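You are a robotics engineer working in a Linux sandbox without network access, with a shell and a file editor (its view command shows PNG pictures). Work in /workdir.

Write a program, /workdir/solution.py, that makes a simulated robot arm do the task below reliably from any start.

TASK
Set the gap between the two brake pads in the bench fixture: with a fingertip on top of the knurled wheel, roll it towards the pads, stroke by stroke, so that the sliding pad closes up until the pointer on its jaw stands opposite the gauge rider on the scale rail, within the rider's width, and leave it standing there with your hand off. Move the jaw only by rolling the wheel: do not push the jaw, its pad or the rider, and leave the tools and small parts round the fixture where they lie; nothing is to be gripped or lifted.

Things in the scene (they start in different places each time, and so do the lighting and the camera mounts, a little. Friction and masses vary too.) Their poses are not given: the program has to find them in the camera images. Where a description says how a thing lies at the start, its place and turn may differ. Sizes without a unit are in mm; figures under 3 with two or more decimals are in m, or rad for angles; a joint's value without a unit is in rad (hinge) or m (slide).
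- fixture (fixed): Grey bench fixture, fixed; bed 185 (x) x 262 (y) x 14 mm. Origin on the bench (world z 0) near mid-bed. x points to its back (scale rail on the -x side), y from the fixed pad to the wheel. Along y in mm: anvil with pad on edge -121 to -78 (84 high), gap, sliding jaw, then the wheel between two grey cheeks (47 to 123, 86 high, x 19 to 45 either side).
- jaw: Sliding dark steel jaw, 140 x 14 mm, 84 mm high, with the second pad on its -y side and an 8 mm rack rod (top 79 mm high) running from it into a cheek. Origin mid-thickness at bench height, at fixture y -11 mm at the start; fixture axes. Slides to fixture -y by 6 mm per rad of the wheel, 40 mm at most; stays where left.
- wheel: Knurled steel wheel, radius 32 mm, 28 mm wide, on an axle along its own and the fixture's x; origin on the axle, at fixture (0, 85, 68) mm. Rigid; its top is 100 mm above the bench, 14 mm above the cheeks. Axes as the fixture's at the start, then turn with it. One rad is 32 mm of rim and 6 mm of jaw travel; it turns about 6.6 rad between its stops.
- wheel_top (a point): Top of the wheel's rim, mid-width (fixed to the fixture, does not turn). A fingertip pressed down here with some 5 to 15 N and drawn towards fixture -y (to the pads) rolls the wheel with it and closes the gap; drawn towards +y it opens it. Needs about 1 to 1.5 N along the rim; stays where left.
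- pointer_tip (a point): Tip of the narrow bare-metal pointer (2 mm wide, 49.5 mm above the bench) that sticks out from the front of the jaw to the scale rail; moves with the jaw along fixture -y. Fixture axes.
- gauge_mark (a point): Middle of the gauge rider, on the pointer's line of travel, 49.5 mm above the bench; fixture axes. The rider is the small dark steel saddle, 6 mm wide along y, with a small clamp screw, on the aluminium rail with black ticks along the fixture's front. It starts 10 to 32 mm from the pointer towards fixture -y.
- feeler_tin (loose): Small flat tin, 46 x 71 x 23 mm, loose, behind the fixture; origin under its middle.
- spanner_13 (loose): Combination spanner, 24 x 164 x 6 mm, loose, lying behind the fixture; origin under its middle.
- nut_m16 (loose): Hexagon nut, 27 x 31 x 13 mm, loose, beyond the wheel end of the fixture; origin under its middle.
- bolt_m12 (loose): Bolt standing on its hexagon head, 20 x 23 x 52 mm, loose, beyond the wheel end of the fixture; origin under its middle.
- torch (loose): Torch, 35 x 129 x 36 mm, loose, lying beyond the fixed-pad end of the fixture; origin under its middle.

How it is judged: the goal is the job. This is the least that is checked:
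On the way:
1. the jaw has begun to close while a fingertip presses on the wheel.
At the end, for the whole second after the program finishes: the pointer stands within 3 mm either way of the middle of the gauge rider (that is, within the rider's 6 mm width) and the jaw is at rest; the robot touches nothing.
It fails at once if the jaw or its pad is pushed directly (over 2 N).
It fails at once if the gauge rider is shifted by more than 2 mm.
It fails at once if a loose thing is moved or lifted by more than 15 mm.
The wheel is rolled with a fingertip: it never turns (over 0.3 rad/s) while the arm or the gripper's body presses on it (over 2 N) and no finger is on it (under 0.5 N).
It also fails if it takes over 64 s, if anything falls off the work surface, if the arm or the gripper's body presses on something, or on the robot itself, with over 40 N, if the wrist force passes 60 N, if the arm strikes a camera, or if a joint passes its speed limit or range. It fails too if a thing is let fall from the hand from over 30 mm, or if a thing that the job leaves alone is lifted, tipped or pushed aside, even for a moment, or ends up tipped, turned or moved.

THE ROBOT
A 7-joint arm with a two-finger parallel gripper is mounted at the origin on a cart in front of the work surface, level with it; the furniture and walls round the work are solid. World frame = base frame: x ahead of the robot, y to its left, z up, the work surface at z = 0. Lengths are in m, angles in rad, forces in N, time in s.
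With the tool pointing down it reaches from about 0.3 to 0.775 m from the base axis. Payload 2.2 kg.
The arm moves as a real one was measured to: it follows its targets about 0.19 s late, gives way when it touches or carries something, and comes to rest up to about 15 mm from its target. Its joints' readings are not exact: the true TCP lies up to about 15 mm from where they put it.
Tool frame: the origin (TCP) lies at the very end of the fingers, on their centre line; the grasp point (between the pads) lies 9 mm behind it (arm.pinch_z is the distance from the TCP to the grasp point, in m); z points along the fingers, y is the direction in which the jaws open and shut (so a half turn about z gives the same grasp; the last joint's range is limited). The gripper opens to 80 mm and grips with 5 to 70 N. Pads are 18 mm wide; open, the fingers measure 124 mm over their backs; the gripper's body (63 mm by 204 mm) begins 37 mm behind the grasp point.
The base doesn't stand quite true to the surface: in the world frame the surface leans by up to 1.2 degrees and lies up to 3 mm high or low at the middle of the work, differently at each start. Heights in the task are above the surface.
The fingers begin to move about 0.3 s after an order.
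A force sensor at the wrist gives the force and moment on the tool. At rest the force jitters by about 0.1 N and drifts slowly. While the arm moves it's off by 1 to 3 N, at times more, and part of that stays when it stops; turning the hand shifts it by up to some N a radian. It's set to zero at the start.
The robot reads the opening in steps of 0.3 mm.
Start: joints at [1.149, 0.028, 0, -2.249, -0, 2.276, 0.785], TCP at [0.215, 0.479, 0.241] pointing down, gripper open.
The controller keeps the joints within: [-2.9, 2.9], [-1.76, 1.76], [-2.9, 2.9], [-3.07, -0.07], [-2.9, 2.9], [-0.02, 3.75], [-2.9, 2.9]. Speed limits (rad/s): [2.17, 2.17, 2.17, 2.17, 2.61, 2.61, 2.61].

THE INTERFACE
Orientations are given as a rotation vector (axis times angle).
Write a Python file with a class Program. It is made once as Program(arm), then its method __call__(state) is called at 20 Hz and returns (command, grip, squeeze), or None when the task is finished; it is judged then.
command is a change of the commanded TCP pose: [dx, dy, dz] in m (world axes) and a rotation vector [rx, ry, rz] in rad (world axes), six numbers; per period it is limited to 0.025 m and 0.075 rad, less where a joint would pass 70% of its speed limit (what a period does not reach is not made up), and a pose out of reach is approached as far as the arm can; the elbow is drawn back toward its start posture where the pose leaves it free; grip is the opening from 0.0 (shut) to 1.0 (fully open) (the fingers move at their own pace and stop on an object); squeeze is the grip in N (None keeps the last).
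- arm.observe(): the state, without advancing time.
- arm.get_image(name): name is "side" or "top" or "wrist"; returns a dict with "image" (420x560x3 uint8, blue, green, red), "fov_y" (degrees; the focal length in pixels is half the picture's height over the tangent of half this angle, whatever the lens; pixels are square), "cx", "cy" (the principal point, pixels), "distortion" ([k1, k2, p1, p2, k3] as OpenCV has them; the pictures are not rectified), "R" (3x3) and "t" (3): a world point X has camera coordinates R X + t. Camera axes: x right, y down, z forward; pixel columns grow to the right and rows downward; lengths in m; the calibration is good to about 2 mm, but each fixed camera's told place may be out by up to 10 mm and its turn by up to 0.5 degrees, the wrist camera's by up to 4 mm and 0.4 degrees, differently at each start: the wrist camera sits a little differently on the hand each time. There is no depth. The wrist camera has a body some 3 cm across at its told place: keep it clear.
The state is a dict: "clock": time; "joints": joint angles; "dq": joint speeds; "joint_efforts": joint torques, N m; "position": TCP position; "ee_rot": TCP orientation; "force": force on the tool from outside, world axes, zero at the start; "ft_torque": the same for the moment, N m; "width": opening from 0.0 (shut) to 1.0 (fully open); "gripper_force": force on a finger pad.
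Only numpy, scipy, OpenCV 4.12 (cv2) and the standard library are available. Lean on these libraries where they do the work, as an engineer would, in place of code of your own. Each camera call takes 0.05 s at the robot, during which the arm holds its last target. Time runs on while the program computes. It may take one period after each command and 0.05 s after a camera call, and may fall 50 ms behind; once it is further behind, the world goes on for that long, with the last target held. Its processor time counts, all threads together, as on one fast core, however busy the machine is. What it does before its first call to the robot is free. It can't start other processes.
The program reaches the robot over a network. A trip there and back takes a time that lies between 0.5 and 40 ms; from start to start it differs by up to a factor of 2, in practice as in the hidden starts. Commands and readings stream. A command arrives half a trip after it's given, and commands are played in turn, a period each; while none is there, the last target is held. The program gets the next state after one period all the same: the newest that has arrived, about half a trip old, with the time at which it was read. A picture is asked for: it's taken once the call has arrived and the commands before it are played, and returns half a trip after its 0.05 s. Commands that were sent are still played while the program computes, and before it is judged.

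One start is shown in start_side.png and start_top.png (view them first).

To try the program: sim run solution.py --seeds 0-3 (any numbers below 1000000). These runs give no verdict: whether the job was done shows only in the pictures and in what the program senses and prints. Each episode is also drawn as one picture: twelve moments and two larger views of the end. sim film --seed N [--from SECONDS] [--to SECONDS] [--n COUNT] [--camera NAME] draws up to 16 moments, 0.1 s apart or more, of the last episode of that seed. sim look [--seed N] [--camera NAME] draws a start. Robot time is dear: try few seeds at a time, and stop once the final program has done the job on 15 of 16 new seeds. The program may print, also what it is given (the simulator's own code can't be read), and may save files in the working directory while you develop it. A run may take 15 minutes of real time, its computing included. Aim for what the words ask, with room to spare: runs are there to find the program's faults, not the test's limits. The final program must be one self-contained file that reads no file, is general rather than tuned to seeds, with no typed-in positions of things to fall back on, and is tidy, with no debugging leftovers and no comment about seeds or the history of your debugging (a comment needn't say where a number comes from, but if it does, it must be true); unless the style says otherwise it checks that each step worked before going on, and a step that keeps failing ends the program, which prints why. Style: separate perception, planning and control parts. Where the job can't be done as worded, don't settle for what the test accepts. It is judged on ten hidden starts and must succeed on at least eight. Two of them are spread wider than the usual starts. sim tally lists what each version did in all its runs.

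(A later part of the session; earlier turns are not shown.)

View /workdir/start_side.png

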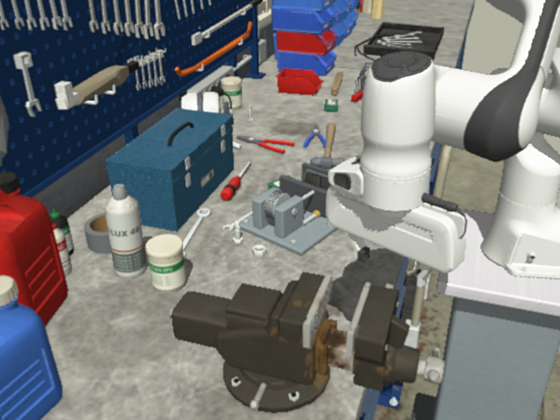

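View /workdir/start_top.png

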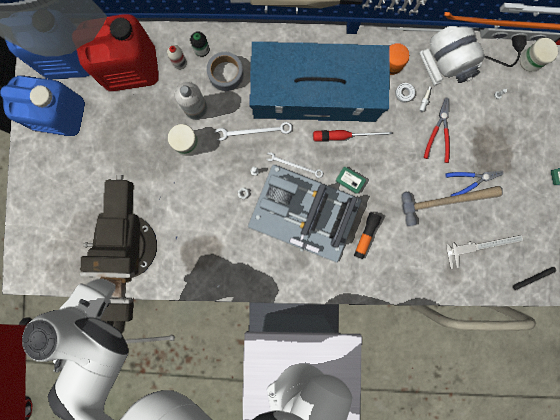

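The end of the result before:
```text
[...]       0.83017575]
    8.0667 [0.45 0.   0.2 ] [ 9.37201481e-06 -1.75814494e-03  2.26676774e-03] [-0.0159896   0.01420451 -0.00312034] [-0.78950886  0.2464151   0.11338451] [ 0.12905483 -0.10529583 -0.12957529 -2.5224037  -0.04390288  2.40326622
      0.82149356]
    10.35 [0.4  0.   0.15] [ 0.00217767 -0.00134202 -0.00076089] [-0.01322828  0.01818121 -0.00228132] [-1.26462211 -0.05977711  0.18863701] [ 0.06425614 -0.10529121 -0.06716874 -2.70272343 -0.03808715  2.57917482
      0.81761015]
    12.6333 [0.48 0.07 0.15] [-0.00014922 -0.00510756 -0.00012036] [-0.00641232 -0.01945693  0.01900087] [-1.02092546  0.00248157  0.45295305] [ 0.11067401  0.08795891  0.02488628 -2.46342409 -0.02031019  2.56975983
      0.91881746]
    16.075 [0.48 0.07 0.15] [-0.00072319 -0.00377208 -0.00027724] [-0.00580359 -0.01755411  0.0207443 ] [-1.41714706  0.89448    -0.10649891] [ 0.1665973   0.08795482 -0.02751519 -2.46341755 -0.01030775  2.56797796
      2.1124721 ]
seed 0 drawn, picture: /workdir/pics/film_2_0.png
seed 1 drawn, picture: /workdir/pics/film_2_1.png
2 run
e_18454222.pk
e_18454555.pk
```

```bash
cd /workdir; python3 -c "
import cv2,numpy as np,pickle
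from scipy.spatial.transform import Rotation as Rot
for n,f in enumerate(['e_18454555','e_18454222']):
  L=pickle.load(open(f'data/{f}.pk','rb'))
  w=[l for l in L if l[0]=='wrist'][1:]
  for k,im,st in w:
    R=Rot.from_rotvec(st['ee_rot']).as_matrix(); print(R.T@(-im['R'].T@im['t']-st['position']))
  print(im['R']@R)
  ims=[l[1]['image'] for l in w]+[L[-1][1]['image']]
  cv2.imwrite(f'm{n}.png',np.vstack([np.hstack(ims[:3]),np.hstack(ims[3:])]))"
```

View /workdir/m0.png

View /workdir/m1.png

```text
[ 0.08051803 -0.0121037  -0.092644  ]
[ 0.0805197  -0.01217703 -0.09263436]
[ 0.0805174  -0.01218001 -0.09261956]
[ 0.0805162  -0.01221658 -0.09262484]
[ 0.08051685 -0.01217497 -0.09262084]
[[ 1.47437528e-04  9.99999935e-01 -3.29811698e-04]
 [-9.29714247e-01  1.56111547e-05 -3.68281710e-01]
 [-3.68281681e-01  3.60929180e-04  9.29714189e-01]]
[ 0.08051881 -0.01211589 -0.09264324]
[ 0.08051564 -0.01217181 -0.09261988]
[ 0.08051611 -0.01217813 -0.09261608]
[ 0.08051459 -0.01221347 -0.09262029]
[ 0.0805142  -0.01217404 -0.09261501]
[[ 1.66647008e-04  9.99999931e-01 -3.31865246e-04]
 [-9.29713949e-01  3.27139001e-05 -3.68282463e-01]
 [-3.68282426e-01  3.69912919e-04  9.29713890e-01]]
```

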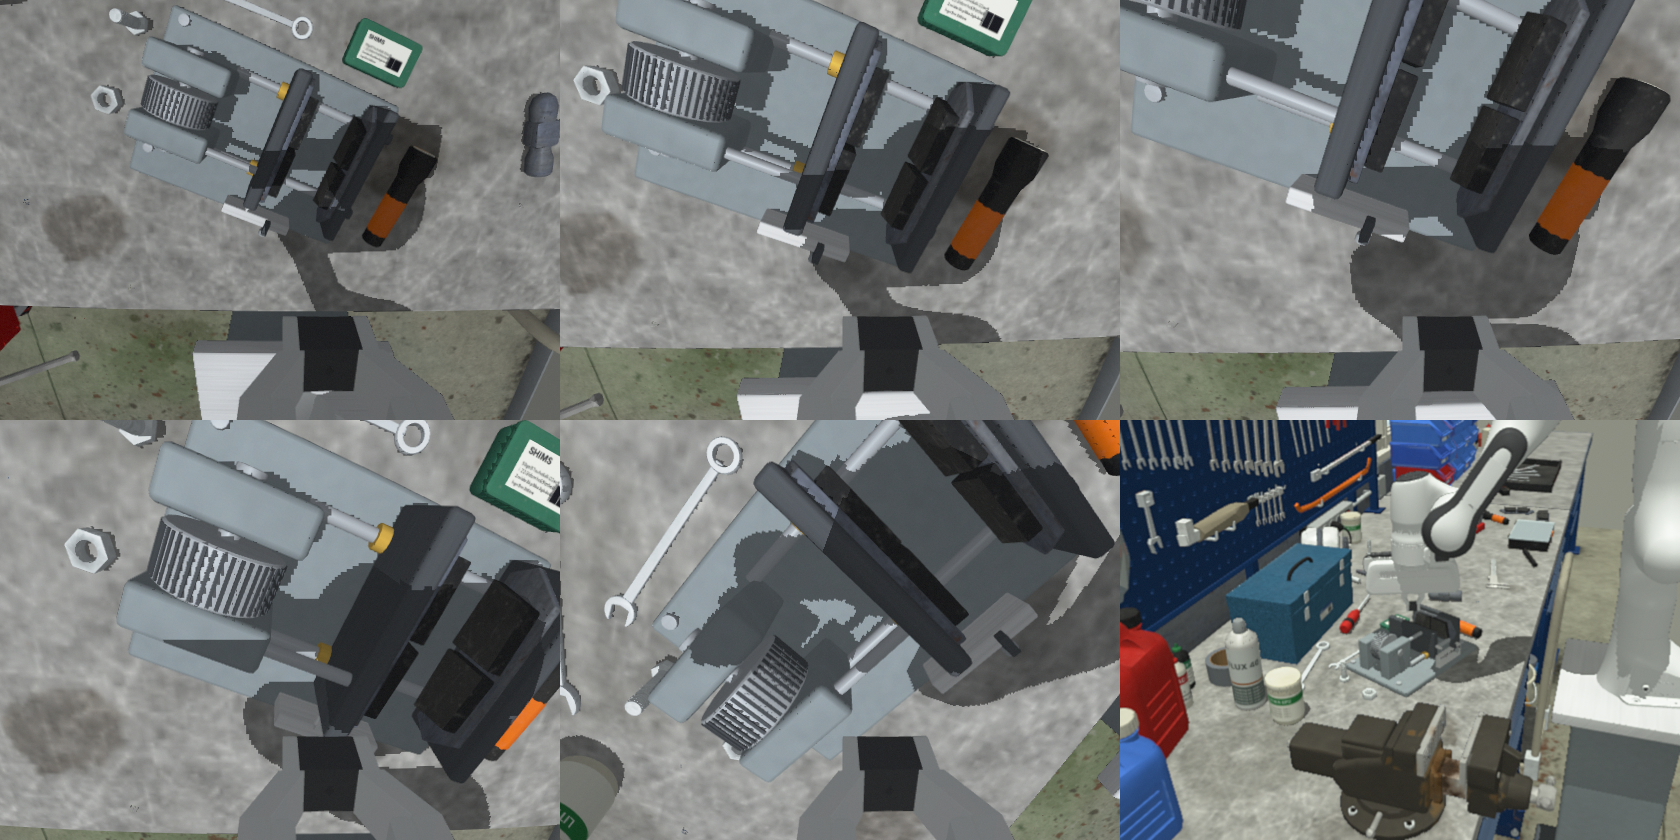

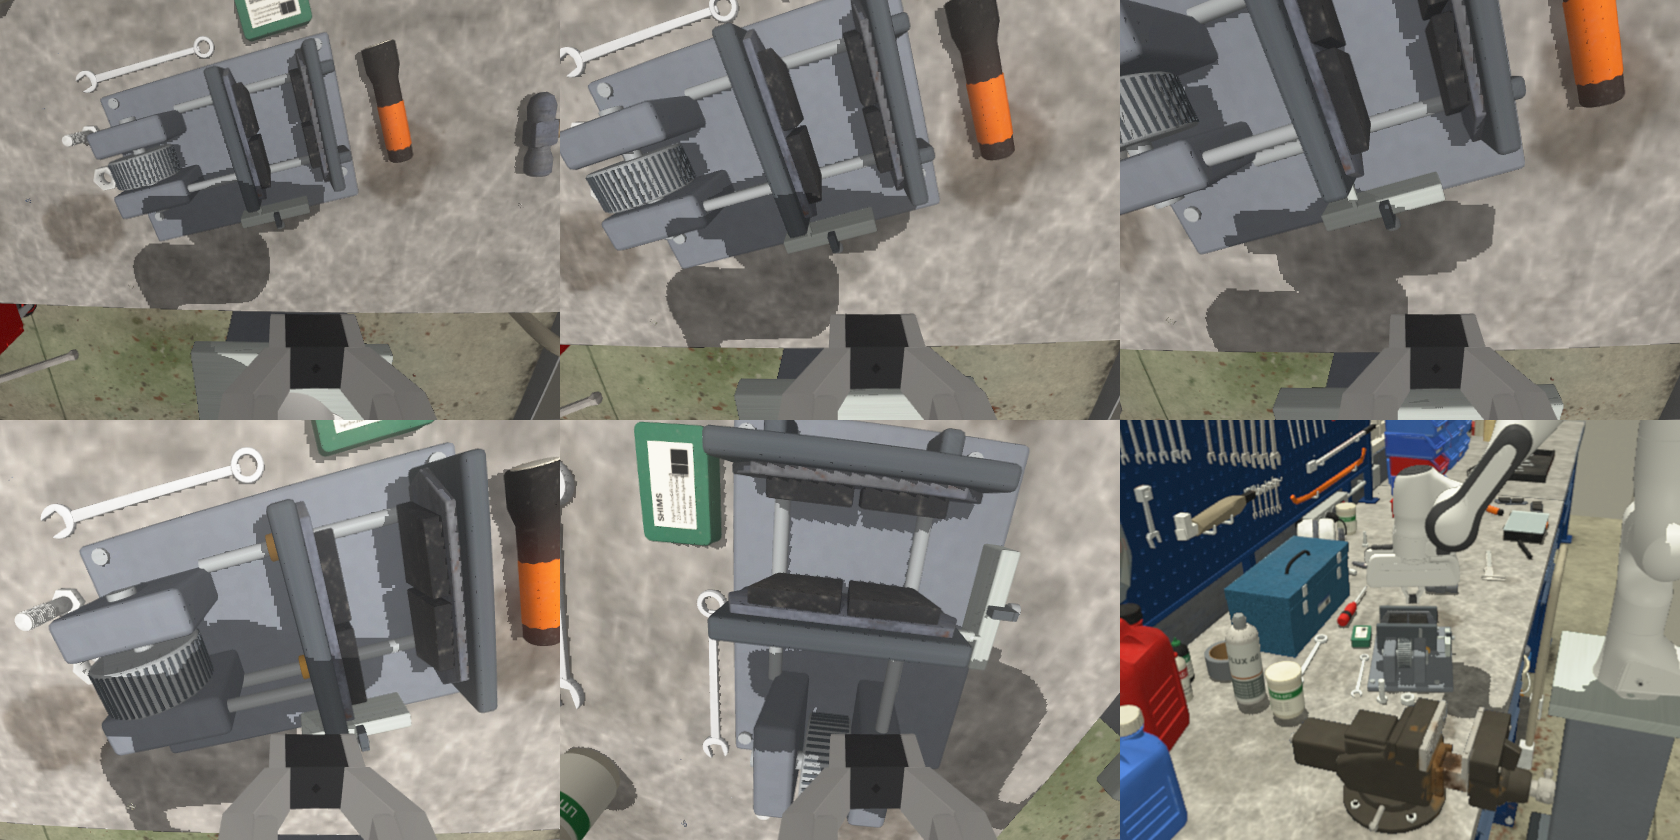

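```bash
cd /workdir; cat > dev.py <<'E'
import cv2,numpy as np,pickle
def load(f): return pickle.load(open(f,'rb'))
def K(im):
    f=210/np.tan(np.radians(im['fov_y'])/2); return np.array([[f,0,im['cx']],[0,f,im['cy']],[0,0,1]])
def proj(im,P):
    return cv2.projectPoints(np.asarray(P,float).reshape(-1,3),cv2.Rodrigues(im['R'])[0],im['t'],K(im),im['distortion'])[0].reshape(-1,2)
def back(im,uv,z):
    n=cv2.undistortPoints(np.array(uv,float).reshape(-1,1,2),K(im),im['distortion']).reshape(-1,2)
    d=np.c_[n,np.ones(len(n))]@im['R']; c=-im['R'].T@im['t']
    return c+d*((z-c[2])/d[:,2])[:,None]
E
python3 -c "
from dev import *
for n,f in enumerate(['e_18454555','e_18454222']):
  L=load(f'data/{f}.pk')
  w=[l[1] for l in L if l[0]=='wrist'][1:]
  cv2.imwrite(f'm{n}.png',cv2.resize(w[0]['image'][:280,50:450],None,fx=4,fy=4,interpolation=cv2.INTER_CUBIC))
"
```

View /workdir/m0.png

View /workdir/m1.png

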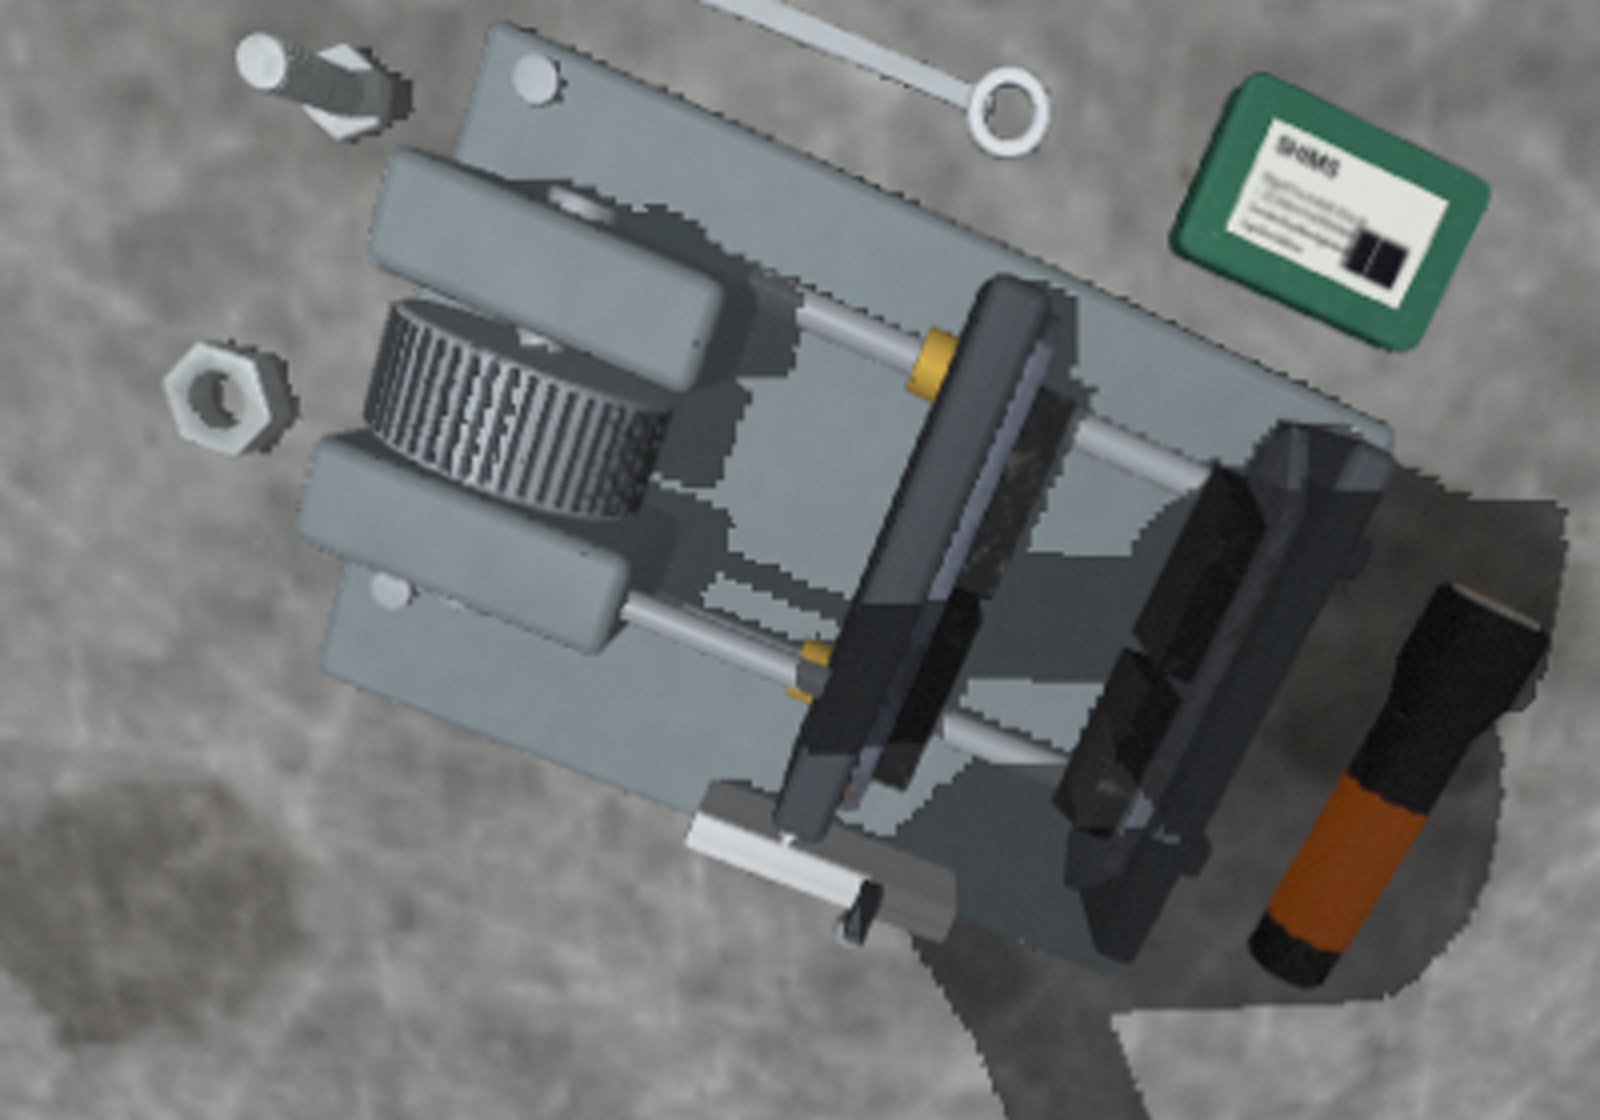

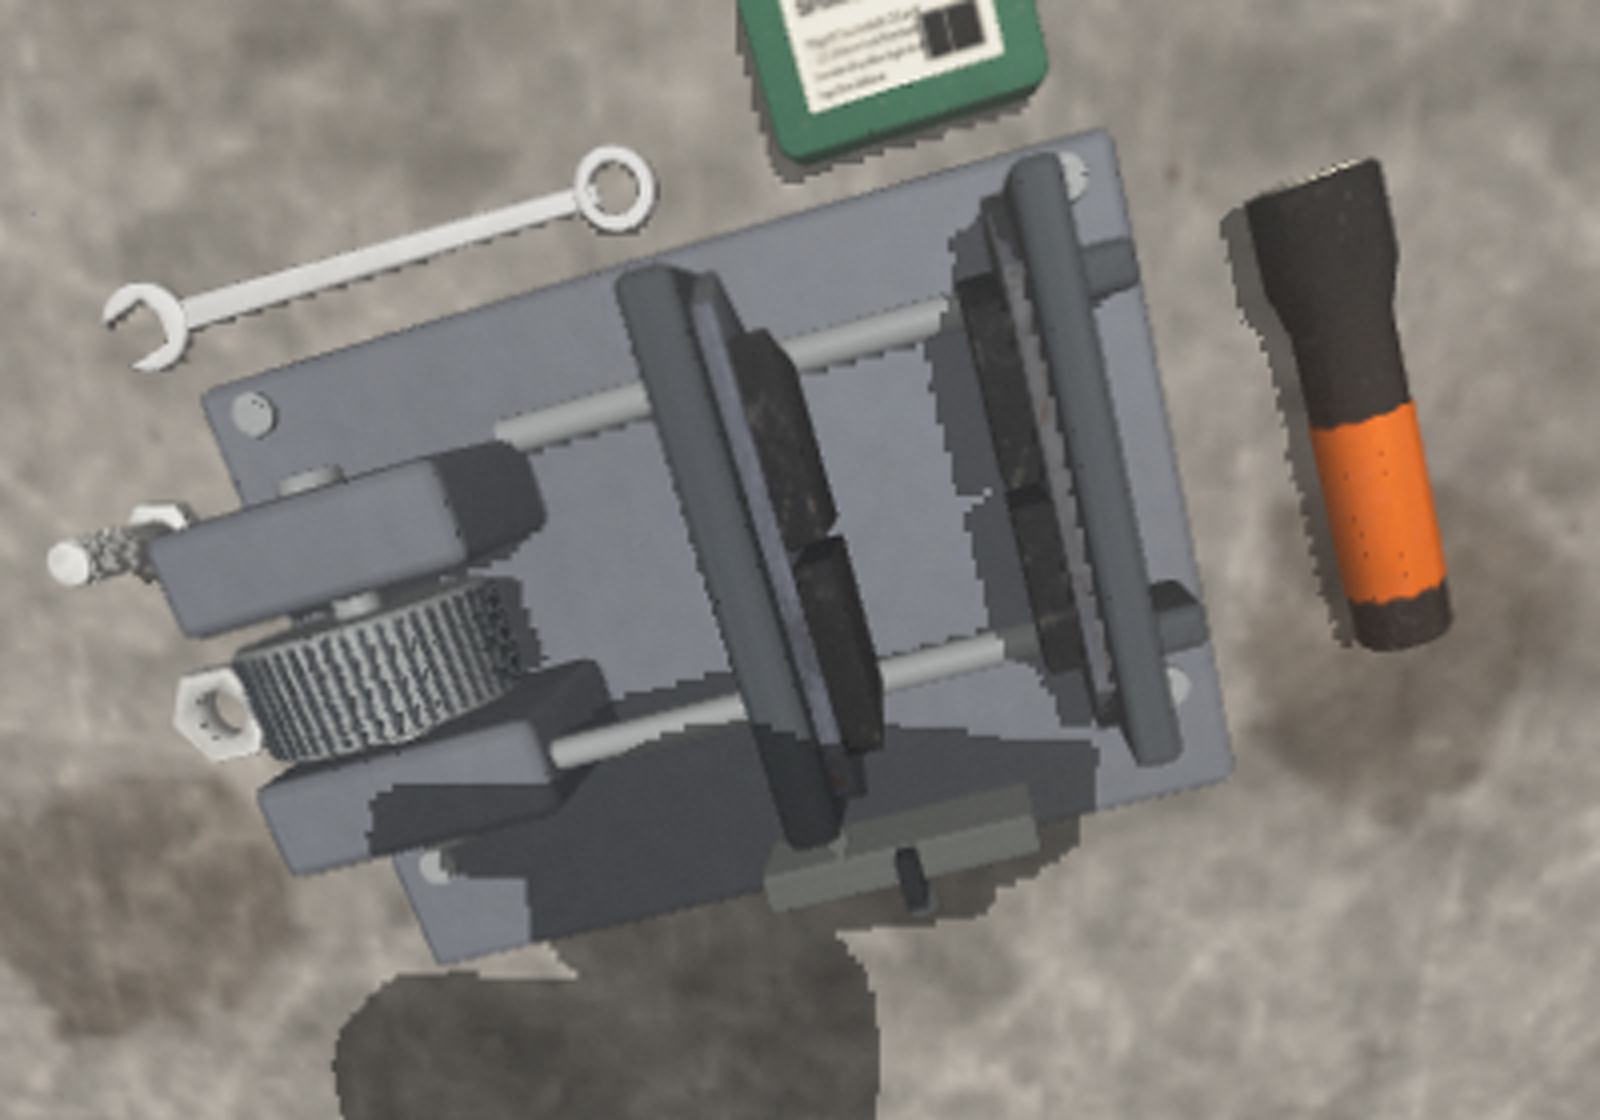

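```bash
cd /workdir; cat > man.py <<'E'
from dev import *
from scipy.optimize import least_squares
from scipy.spatial.transform import Rotation as Rot
M=np.array([[45,123,86],[45,47,86],[19,123,86],[19,47,86],[-19,123,86],[-19,47,86],[-45,123,86],[-45,47,86],[70,-11,84],[-70,-11,84]])/1e3
U=[[(395,143),(728,283),(362,260),(690,395),(320,435),(634,556),(294,535),(598,658),(1018,277),(802,835)],
   [(145,542),(437,458),(190,640),(468,558),(255,790),(530,718),(298,878),(555,808),(645,266),(815,846)]]
for n,f in enumerate(['e_18454555','e_18454222']):
  L=load(f'data/{f}.pk'); w=[l[1] for l in L if l[0]=='wrist'][1:]; im=w[0]
  uv=(np.array(U[n])+.5)/4-.5+[50,0]
  T=lambda p,M:M@Rot.from_euler('z',p[3]).as_matrix().T+p[:3]
  r=least_squares(lambda p:(proj(im,T(p,M))-uv).ravel(),[.5,0,0,0]);p=r.x;print(p,r.fun.round(1))
  out=[]
  for z in (.014,.048,.084):
    gx,gy=np.meshgrid(np.arange(-.14,.12,.0005)[::-1],np.arange(-.15,.15,.0005)[::-1],indexing='ij')
    u=proj(im,T(p,np.c_[gx.ravel(),gy.ravel(),np.full(gx.size,z)])).reshape(*gx.shape,2).astype('f4')
    o=cv2.remap(im['image'],u,None,cv2.INTER_CUBIC)
    for x in range(-120,120,20): cv2.putText(o,f'-{x}' if 0 else f'_{x}',(0,int((119.5-x)*2)),0,.35,(0,255,255)); o[int((119.5-x)*2),::6]=(0,255,255)
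    for y in range(-140,150,20): cv2.putText(o,f'{y}',(int((149.5-y)*2),10),0,.35,(0,255,255)); o[::6,int((149.5-y)*2)]=(0,255,255)
    out.append(o)
  cv2.imwrite(f'm{n}.png',np.hstack(out))
cv2.imwrite('m.png',np.vstack([cv2.imread('m0.png'),cv2.imread('m1.png')]))
E
python3 man.py
```

View /workdir/m.png

```text
[ 0.49872216  0.02459706  0.00116578 -0.37521638] [-0.8 -0.5  0.4 -0.1 -0.3  0.8  0.1  0.7 -0.2 -1.   0.8  0.1 -0.2  0.8
  1.4 -0.   0.3  0.1 -1.6 -1. ]
[ 0.48932289  0.06459292 -0.0040575   0.26387259] [-1.  -0.5 -0.3 -0.9 -0.7  1.   1.9  1.4 -0.9 -0.9  0.3 -1.2 -1.2 -0.1
  3.   0.2 -0.8  1.9 -0.2 -1.1]
```

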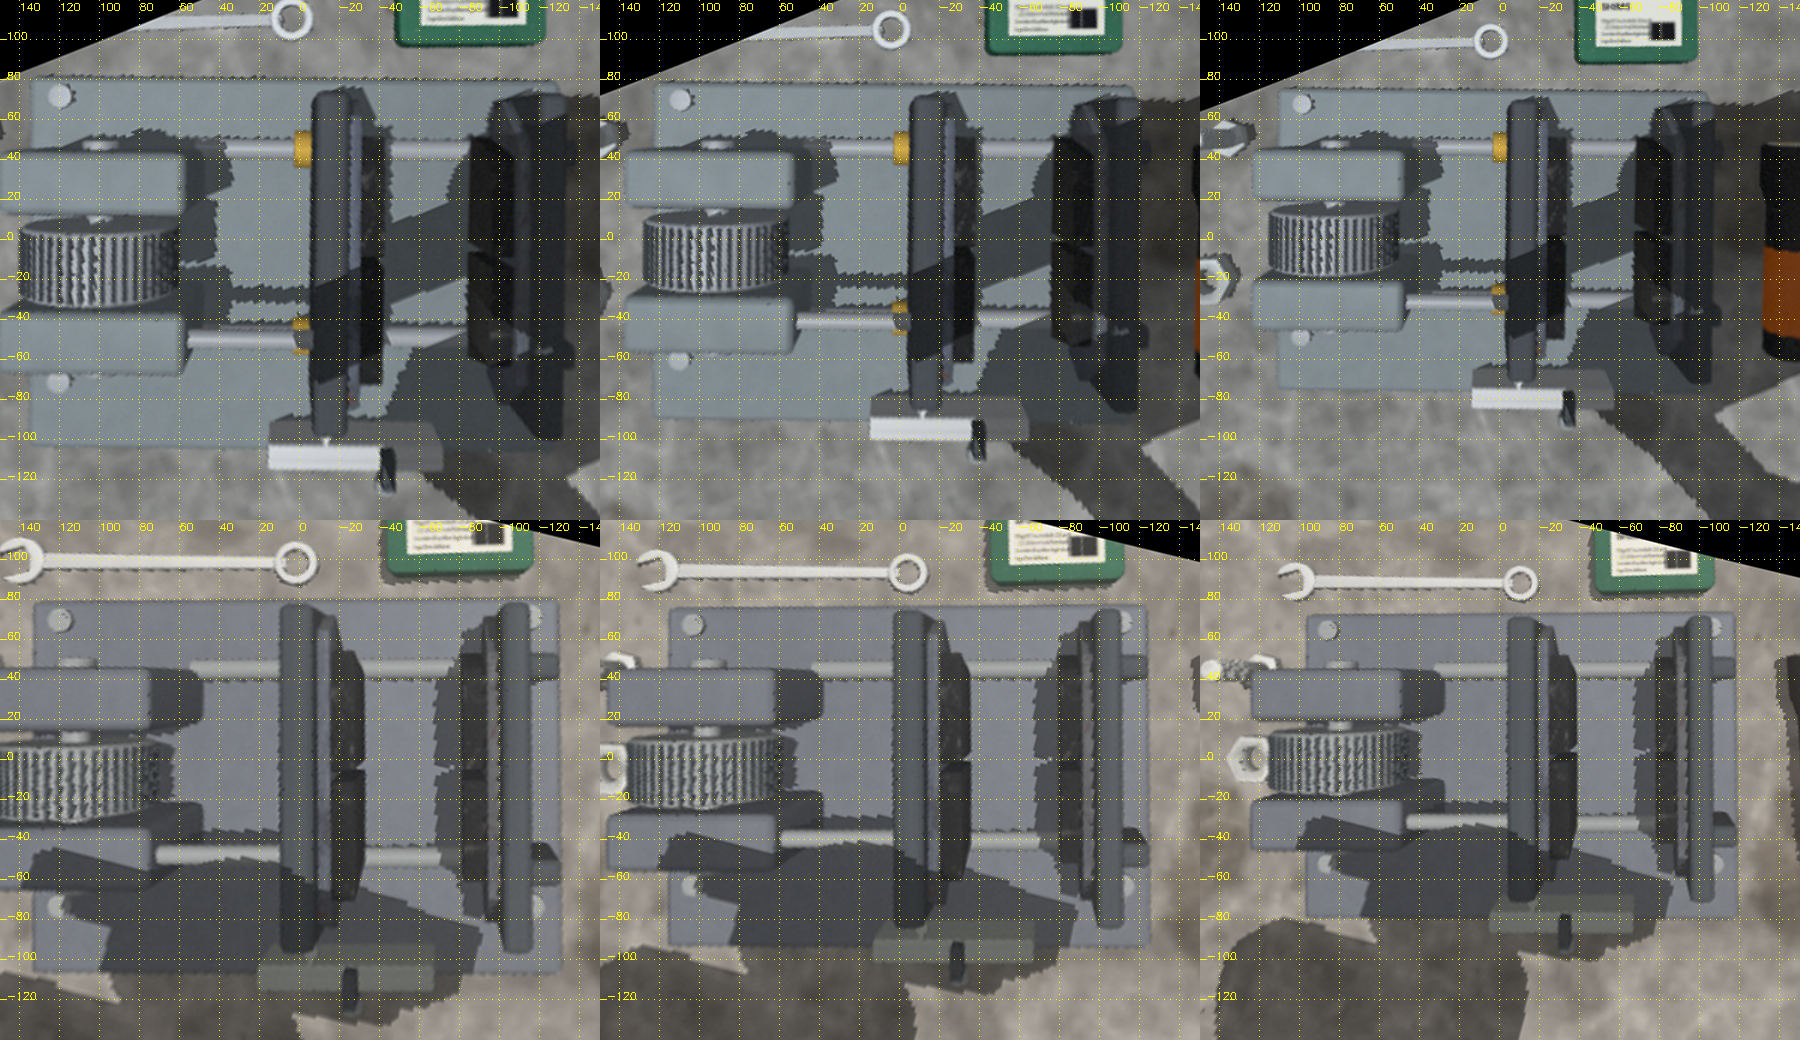

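```bash
cd /workdir; cat > per.py <<'E'
from dataclasses import dataclass

import cv2
import numpy as np
from scipy.ndimage import gaussian_filter1d
from scipy.optimize import least_squares
from scipy.spatial.transform import Rotation

cv2.setNumThreads(1)
MM = 1e-3

# Boxes of the fixture in its own frame: (x0, x1, y0, y1, top).
BED = np.array([-105, 80, -129, 133, 14]) * MM
CHEEKS = np.array([[19, 45, 47, 123, 86], [-45, -19, 47, 123, 86]]) * MM
ANVIL = np.array([-70, 70, -106, -94, 84]) * MM
JAW = np.array([-70, 70, -18, -4, 84]) * MM
RAIL = np.array([-101, -90, -66, 14, 48]) * MM
BOXES = [BED, *CHEEKS, ANVIL, JAW, RAIL]


@dataclass
class Pose:
    """A frame in the world."""
    origin: np.ndarray
    rot: Rotation

    def to_world(self, points):
        return self.rot.apply(points) + self.origin

    def to_local(self, points):
        return self.rot.apply(points - self.origin, inverse=True)

    @property
    def yaw(self):
        x_axis = self.rot.apply([1, 0, 0])
        return np.arctan2(x_axis[1], x_axis[0])


class View:
    """An undistorted picture, in log brightness so that edges count the same in shadow."""

    def __init__(self, shot):
        focal = shot["image"].shape[0] / 2 / np.tan(np.radians(shot["fov_y"]) / 2)
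        self.K = np.array([[focal, 0, shot["cx"]], [0, focal, shot["cy"]], [0, 0, 1]])
        self.R, self.t = np.asarray(shot["R"]), np.asarray(shot["t"])
        self.centre = -self.R.T @ self.t
        maps = cv2.initUndistortRectifyMap(self.K, np.asarray(shot["distortion"]), None, self.K,
                                           shot["image"].shape[1::-1], cv2.CV_32FC1)
        self.image = cv2.remap(np.log(shot["image"].astype(np.float32) + 8), *maps,
                               cv2.INTER_CUBIC, borderMode=cv2.BORDER_REPLICATE)

    def project(self, points):
        q = (points @ self.R.T + self.t) @ self.K.T
        return q[..., :2] / q[..., 2:]

    def sample(self, pixels):
        return cv2.remap(self.image, pixels.astype(np.float32), None, cv2.INTER_LINEAR,
                         borderMode=cv2.BORDER_REPLICATE)

    def plan_view(self, pose, corner, step, shape):
        """The picture laid on a level plane of `pose`: rows run along its x, columns along y."""
        axes = self.R @ pose.rot.as_matrix() * step
        origin = self.R @ pose.to_world(corner) + self.t
        homography = self.K @ np.column_stack([axes[:, 1], axes[:, 0], origin])
        return cv2.warpPerspective(self.image, homography, shape[::-1],
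                                   flags=cv2.INTER_LINEAR | cv2.WARP_INVERSE_MAP,
                                   borderMode=cv2.BORDER_REPLICATE)


def edge_maps(plan):
    """Saturated strength of the edges that run along the rows' axis and across it."""
    gx, gy = (cv2.transform(np.abs(cv2.Sobel(plan, cv2.CV_32F, *order, scale=1 / 8)),
                            np.full((1, 3), 1 / 3)) for order in ((0, 1), (1, 0)))
    strength = (gy - gx) / (gx + gy + 0.04)
    return strength, -strength


def search_fixture(view, centre, reach, yaws, heights, step):
    """Best match of the boxes' top outlines round `centre`: (pose, score)."""
    n = int(round(reach / step))
    best_pose, best_score = None, -np.inf
    for yaw in yaws:
        for height in heights:
            frame = Pose(np.array([*centre[:2], height]), Rotation.from_euler("z", yaw))
            score, length = np.zeros((2 * n + 1, 2 * n + 1), np.float32), 0
            for group in ([BED], [*CHEEKS, ANVIL, JAW]):
                cells = np.round(np.array(group)[:, :4] / step).astype(int)
                low = cells[:, [0, 2]].min(axis=0) - 1
                cells -= np.repeat(low, 2)
                shape = tuple(cells[:, [1, 3]].max(axis=0) + 2 * n + 2)
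                plan = view.plan_view(frame, [*(low - n) * step, group[0][4]], step, shape)
                along_x, along_y = edge_maps(plan)
                sum_x, sum_y = along_x.cumsum(axis=0), along_y.cumsum(axis=1)

                def at(sums, i, j):
                    return sums[i:i + 2 * n + 1, j:j + 2 * n + 1]

                for x0, x1, y0, y1 in cells:
                    score += sum(at(sum_x, x1, y) - at(sum_x, x0, y) for y in (y0, y1))
                    score += sum(at(sum_y, x, y1) - at(sum_y, x, y0) for x in (x0, x1))
                    length += 2 * (x1 - x0 + y1 - y0)
            _, peak, _, (j, i) = cv2.minMaxLoc(score / length)
            if peak > best_score:
                best_pose = Pose(frame.to_world([(i - n) * step, (j - n) * step, 0]), frame.rot)
                best_score = peak
    return best_pose, best_score
E
cat > t1.py <<'E'
from dev import *; from per import *; import time,glob
def draw(v,p,s=2):
    o=cv2.resize((np.exp(v.image)-8).clip(0,255).astype('u1'),None,fx=s,fy=s,interpolation=cv2.INTER_CUBIC)
    for x0,x1,y0,y1,z in BOXES:
        u=v.project(p.to_world(np.array([[x0,y0,z],[x1,y0,z],[x1,y1,z],[x0,y1,z]])))
        cv2.polylines(o,[(((u+.5)*s-.5)*16).astype('i4')],True,(0,255,255),1,cv2.LINE_AA,4)
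    return o
if __name__=='__main__':
  out=[]
  for f in ['e_18454555','e_18454222']:
    L=load(f'data/{f}.pk'); v=View(L[0][1]); t=time.process_time()
    p,s=search_fixture(v,[.52,0],.25,np.radians(np.arange(-60,61,2.5)),[0],.003);print(p.origin,p.yaw,s,time.process_time()-t)
    a=draw(v,p); v=View(L[3][1]); t=time.process_time()
    p,s=search_fixture(v,p.origin,.045,p.yaw+np.radians(np.arange(-4,4.1,1.3)),[-.016,-.008,0,.008,.016],.002);print(p.origin,p.yaw,s,time.process_time()-t)
    out.append(np.hstack([a[:600,300:900],draw(v,p)[:600]]))
  for i in range(1,7):
    im=dict(L[0][1]);im['image']=cv2.imread(f'pics/look_{i}.png')
    p,s=search_fixture(View(im),[.52,0],.25,np.radians(np.arange(-60,61,2.5)),[0],.003);print(p.origin,p.yaw,s)
  cv2.imwrite('m.png',np.vstack(out))
E
python3 t1.py
```

View /workdir/m.png

```text
[0.50376412 0.03919689 0.        ] -0.39269908169872414 0.37452167534978137 0.24558631899999983
[0.49681522 0.02687971 0.        ] -0.37175513067479216 0.37332374974300986 0.07841544200000006
[0.47621379 0.09386569 0.        ] 0.26179938779914946 0.31995638961312156 0.26895193500000003
[0.48882181 0.06203744 0.        ] 0.26005405854715513 0.4118417197779605 0.0765722390000001
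[0.46417046 0.02934387 0.        ] -0.4363323129985824 0.36527139435774125
[0.47621379 0.09386569 0.        ] 0.26179938779914946 0.3237624978119472
[0.48865546 0.06021229 0.        ] -0.30543261909900765 0.3522866447016878
[0.481 0.06  0.   ] 0.0 0.40516940902613996
[0.44965627 0.06621752 0.        ] -0.30543261909900765 0.35498466731617284
[0.4737732  0.04097662 0.        ] -0.21816615649929116 0.3157770648692389
```

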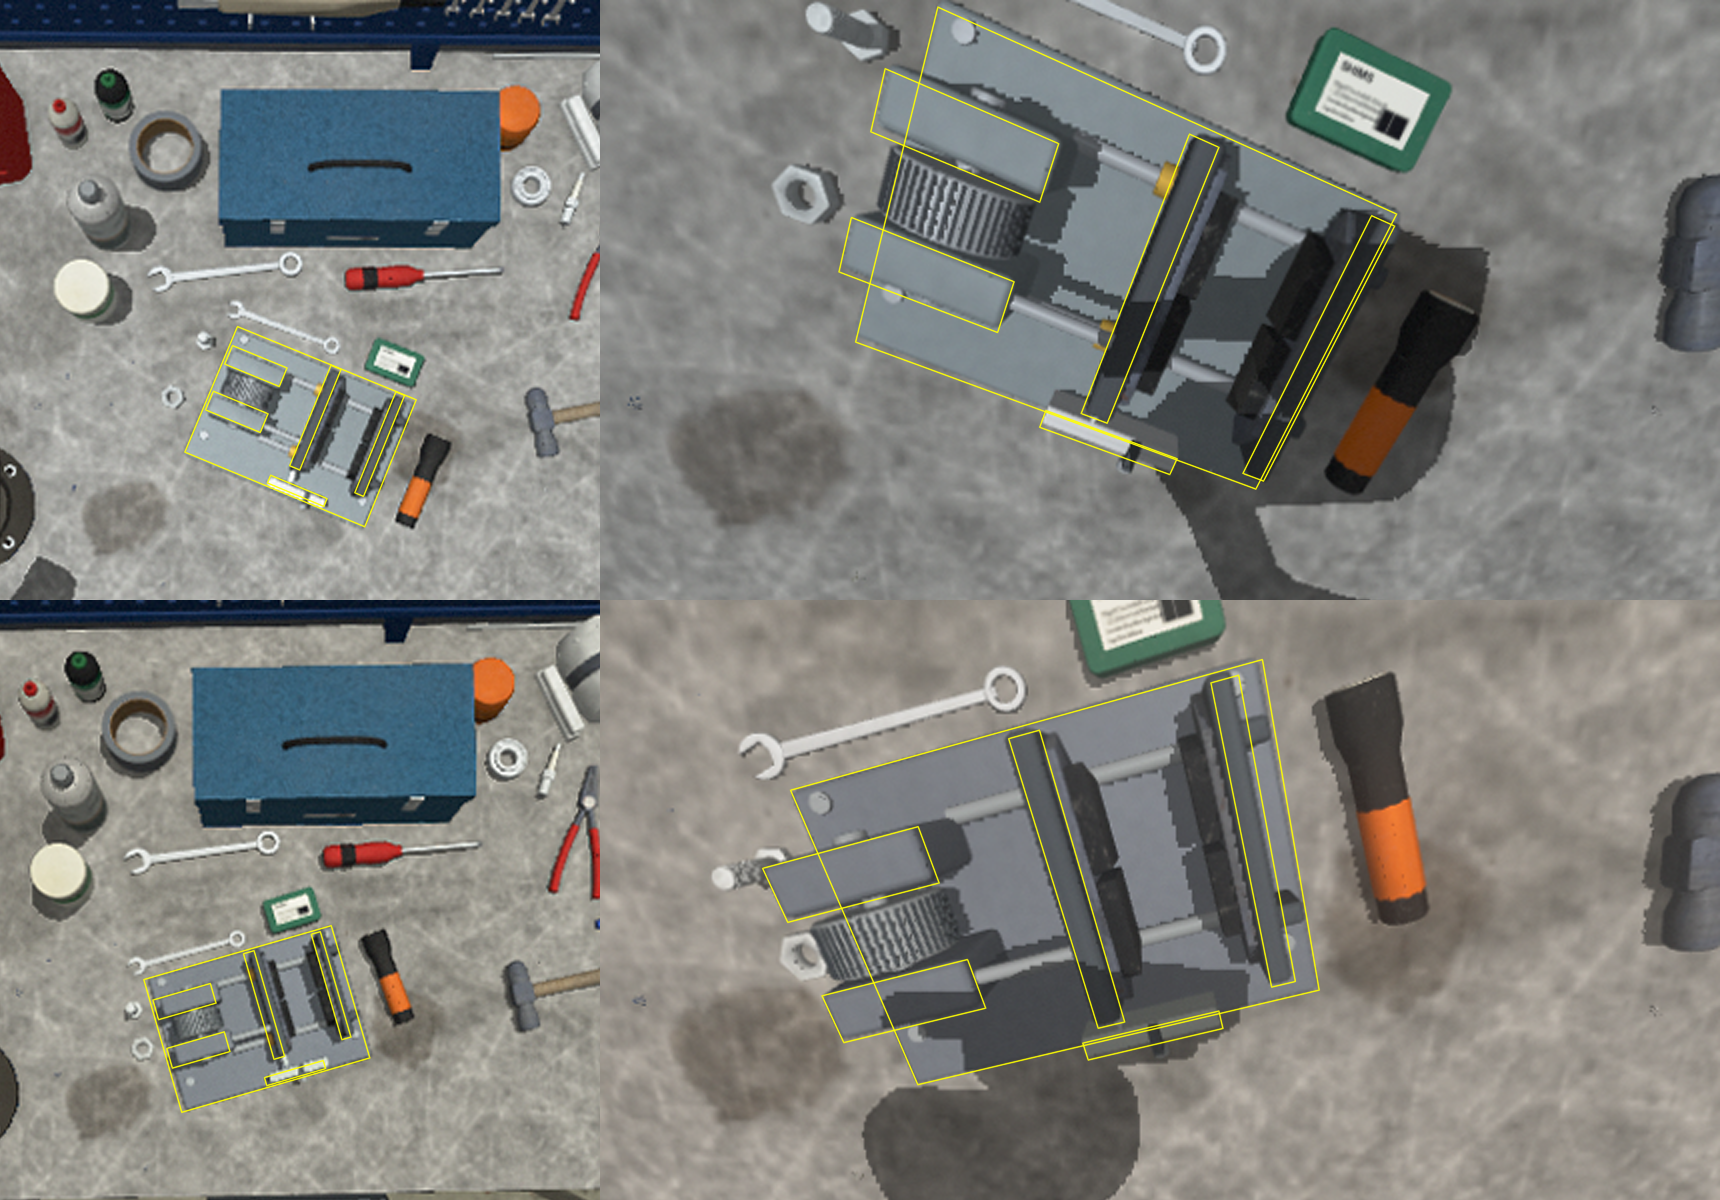

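```bash
cd /workdir; rm -f data/x_*; (cat per.py; cat <<'E'
import pickle, time
Rot=Rotation
class Program:
    def __init__(s, arm):
        s.arm=arm; s.g=s.run(); s.log=[]; s.tr=[]; s.id=int(time.time()*1000)%100000000
        st=arm.observe(); s.p=np.array(st['position']); s.R=Rot.from_rotvec(st['ee_rot']); s.grip=0
        print(s.id)
    def __call__(s,st):
        s.st=st; s.tr.append((dict(st),s.p.copy()))
        return next(s.g,None)
    def move(s,p,R,T,w=12):
        p0,R0=s.p.copy(),s.R; n=int(T*20); dr=(R*R0.inv()).as_rotvec()
        for i in range(1,n+1):
            u=i/n; u=u*u*(3-2*u)
            pn=p0+(np.array(p)-p0)*u; Rn=Rot.from_rotvec(dr*u)*R0
            c=np.r_[pn-s.p,(Rn*s.R.inv()).as_rotvec()]; s.p,s.R=pn,Rn
            yield c,s.grip,15
        for i in range(w): yield np.zeros(6),s.grip,None
        print(round(s.st['clock'],1),s.p.round(3),(s.st['position']-s.p).round(4),s.st['force'].round(1),s.st['joints'].round(2))
    def step(s,d):
        s.p=s.p+d; yield np.r_[d,0,0,0],0,None
    def snap(s,k):
        im=s.arm.get_image(k); s.log.append((k,im,dict(s.st))); return View(im)
    def run(s):
        f,sc=search_fixture(s.snap('top'),[.52,0],.25,np.radians(np.arange(-60,61,2.5)),[0],.003)
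        D=lambda a:Rot.from_euler('z',a)*Rot.from_rotvec([np.pi,0,0])
        yield from s.move(s.p+[0.02,-.02,.05],s.R,.6,0)
        yield from s.move(f.to_world([-.02,.02,.27]),D(f.yaw),2.5)
        f,sc=search_fixture(s.snap('wrist'),f.origin,.06,f.yaw+np.radians(np.arange(-4,4.1,1.)),np.arange(-.02,.021,.005),.002)
        print(f.origin,f.yaw,sc); R=D(f.yaw)
        yield from s.move(f.to_world([-.12,-.02,.15]),R,1.5); s.snap('wrist')
        yield from s.move(f.to_world([-.15,-.02,.13]),R,1); s.snap('wrist')
        yield from s.move(f.to_world([-.12,-.02,.13]),D(f.yaw-1.0),1.5); s.snap('wrist')
        yield from s.move(f.to_world([0,.092,.13]),R,2); s.snap('wrist')
        f0=s.st['force'].copy()
        for i in range(120):
            if (s.st['force']-f0)[2]>6: break
            yield from s.step(np.array([0,0,-.0005]))
        for i in range(10): yield from s.step(np.zeros(3))
        s.snap('wrist')
        for i in range(36): yield from s.step(f.rot.apply([0,-.0006,0]))
        for i in range(10): yield from s.step(np.zeros(3))
        s.snap('wrist')
        yield from s.move(s.p+[0,0,.03],R,1); s.snap('wrist')
        yield from s.move(f.to_world([-.15,-.02,.13]),R,1.5); s.snap('wrist')
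        pickle.dump((s.log,s.tr,(f.origin,f.yaw)),open(f'data/x_{s.id}.pk','wb'))
E
) > explore.py; sim run explore.py --seeds 2-3; ls data
```

```text
seed 2: ran (24.33 s, 0.28 s of it while the program computed)
  peaks (forces smoothed over 0.04 s; joint_speed as a share of its limit): {'wrist_N': 14.21, 'joint_speed': 0.36}
  printed:
    18682299
    0.9 [0.236 0.459 0.292] [-0.0043  0.0107 -0.0225] [ 0.8 -0.1 -0. ] [ 1.13 -0.02 -0.02 -2.23  0.    2.22  0.76]
    4.0 [0.504 0.085 0.27 ] [-0.0047 -0.0036  0.0003] [-0.4 -0.3  0.2] [ 0.43 -0.06 -0.26 -2.27 -0.04  2.2   1.3 ]
    [ 0.5094051   0.04004151 -0.005     ] -0.3316125578789225 0.45262570029810856
    6.2 [0.389 0.06  0.145] [ 0.0034 -0.     -0.0034] [-0.3 -0.3  0. ] [ 0.28 -0.1  -0.14 -2.72 -0.03  2.6   1.3 ]
    7.9 [0.361 0.07  0.125] [ 0.0036 -0.002  -0.0036] [-0.4 -0.1 -0.2] [ 0.26 -0.1  -0.08 -2.8  -0.03  2.68  1.31]
    10.1 [0.389 0.06  0.125] [-0.0032 -0.003   0.0006] [-0.6 -0.1  0.1] [ 0.16 -0.07 -0.01 -2.76 -0.01  2.68  2.26]
    12.8 [0.539 0.127 0.125] [-0.0015 -0.0008  0.0004] [-0.3 -0.2 -0.1] [ 0.16  0.3   0.07 -2.23 -0.02  2.55  1.38]
    20.8 [0.532 0.107 0.121] [ 0.005   0.0007 -0.0045] [-0.5 -0.3 -0.1] [ 0.2   0.31  0.   -2.24 -0.02  2.56  1.34]
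    22.9 [0.361 0.07  0.125] [ 0.0025  0.0019 -0.0031] [-0.4 -0.4  0.1] [ 0.2  -0.1  -0.   -2.81 -0.02  2.68  1.33]
seed 3: ran (24.57 s, 0.26 s of it while the program computed)
  peaks (forces smoothed over 0.04 s; joint_speed as a share of its limit): {'wrist_N': 17.11, 'joint_speed': 0.36}
  printed:
    18682302
    0.9 [0.236 0.459 0.292] [-0.0048  0.0111 -0.0236] [ 0.3  0.7 -0.5] [ 1.13 -0.02 -0.02 -2.23 -0.    2.22  0.76]
    4.0 [0.473 0.071 0.27 ] [-0.0048 -0.0033  0.0006] [-0.  -0.2 -0.3] [ 0.42 -0.16 -0.27 -2.38 -0.07  2.21  0.96]
    [ 0.4990689   0.04710532 -0.005     ] 0.017453292519943295 0.48176555432771384
    6.2 [0.379 0.025 0.145] [ 0.0006 -0.0002  0.0015] [-0.1 -0.4 -0. ] [ 0.23 -0.16 -0.17 -2.77 -0.06  2.6   0.89]
    7.9 [0.349 0.024 0.125] [ 0.0022 -0.0007 -0.0013] [-0.1 -0.4 -0.3] [ 0.18 -0.16 -0.13 -2.86 -0.06  2.69  0.89]
    10.1 [0.379 0.025 0.125] [-0.0034 -0.0025  0.0007] [-0.4 -0.6 -0.3] [ 0.07 -0.1  -0.01 -2.8  -0.01  2.69  1.82]
    12.8 [0.497 0.139 0.125] [-0.0012 -0.0004  0.0005] [ 0.  -0.5 -0.3] [ 0.18  0.22  0.09 -2.36 -0.02  2.6   1.07]
    21.0 [0.498 0.117 0.119] [ 0.0041  0.0013 -0.0049] [ 0.2 -0.4 -0.3] [ 0.23  0.25 -0.   -2.36 -0.02  2.61  1.02]
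    23.2 [0.349 0.024 0.125] [ 0.0029  0.0023 -0.0029] [ 0.4 -0.1 -0.4] [ 0.14 -0.15 -0.07 -2.86 -0.02  2.69  0.87]
seed 2 drawn, picture: /workdir/pics/film_4_2.png
seed 3 drawn, picture: /workdir/pics/film_4_3.png
2 run
e_18454222.pk
e_18454555.pk
x_18682299.pk
x_18682302.pk
```

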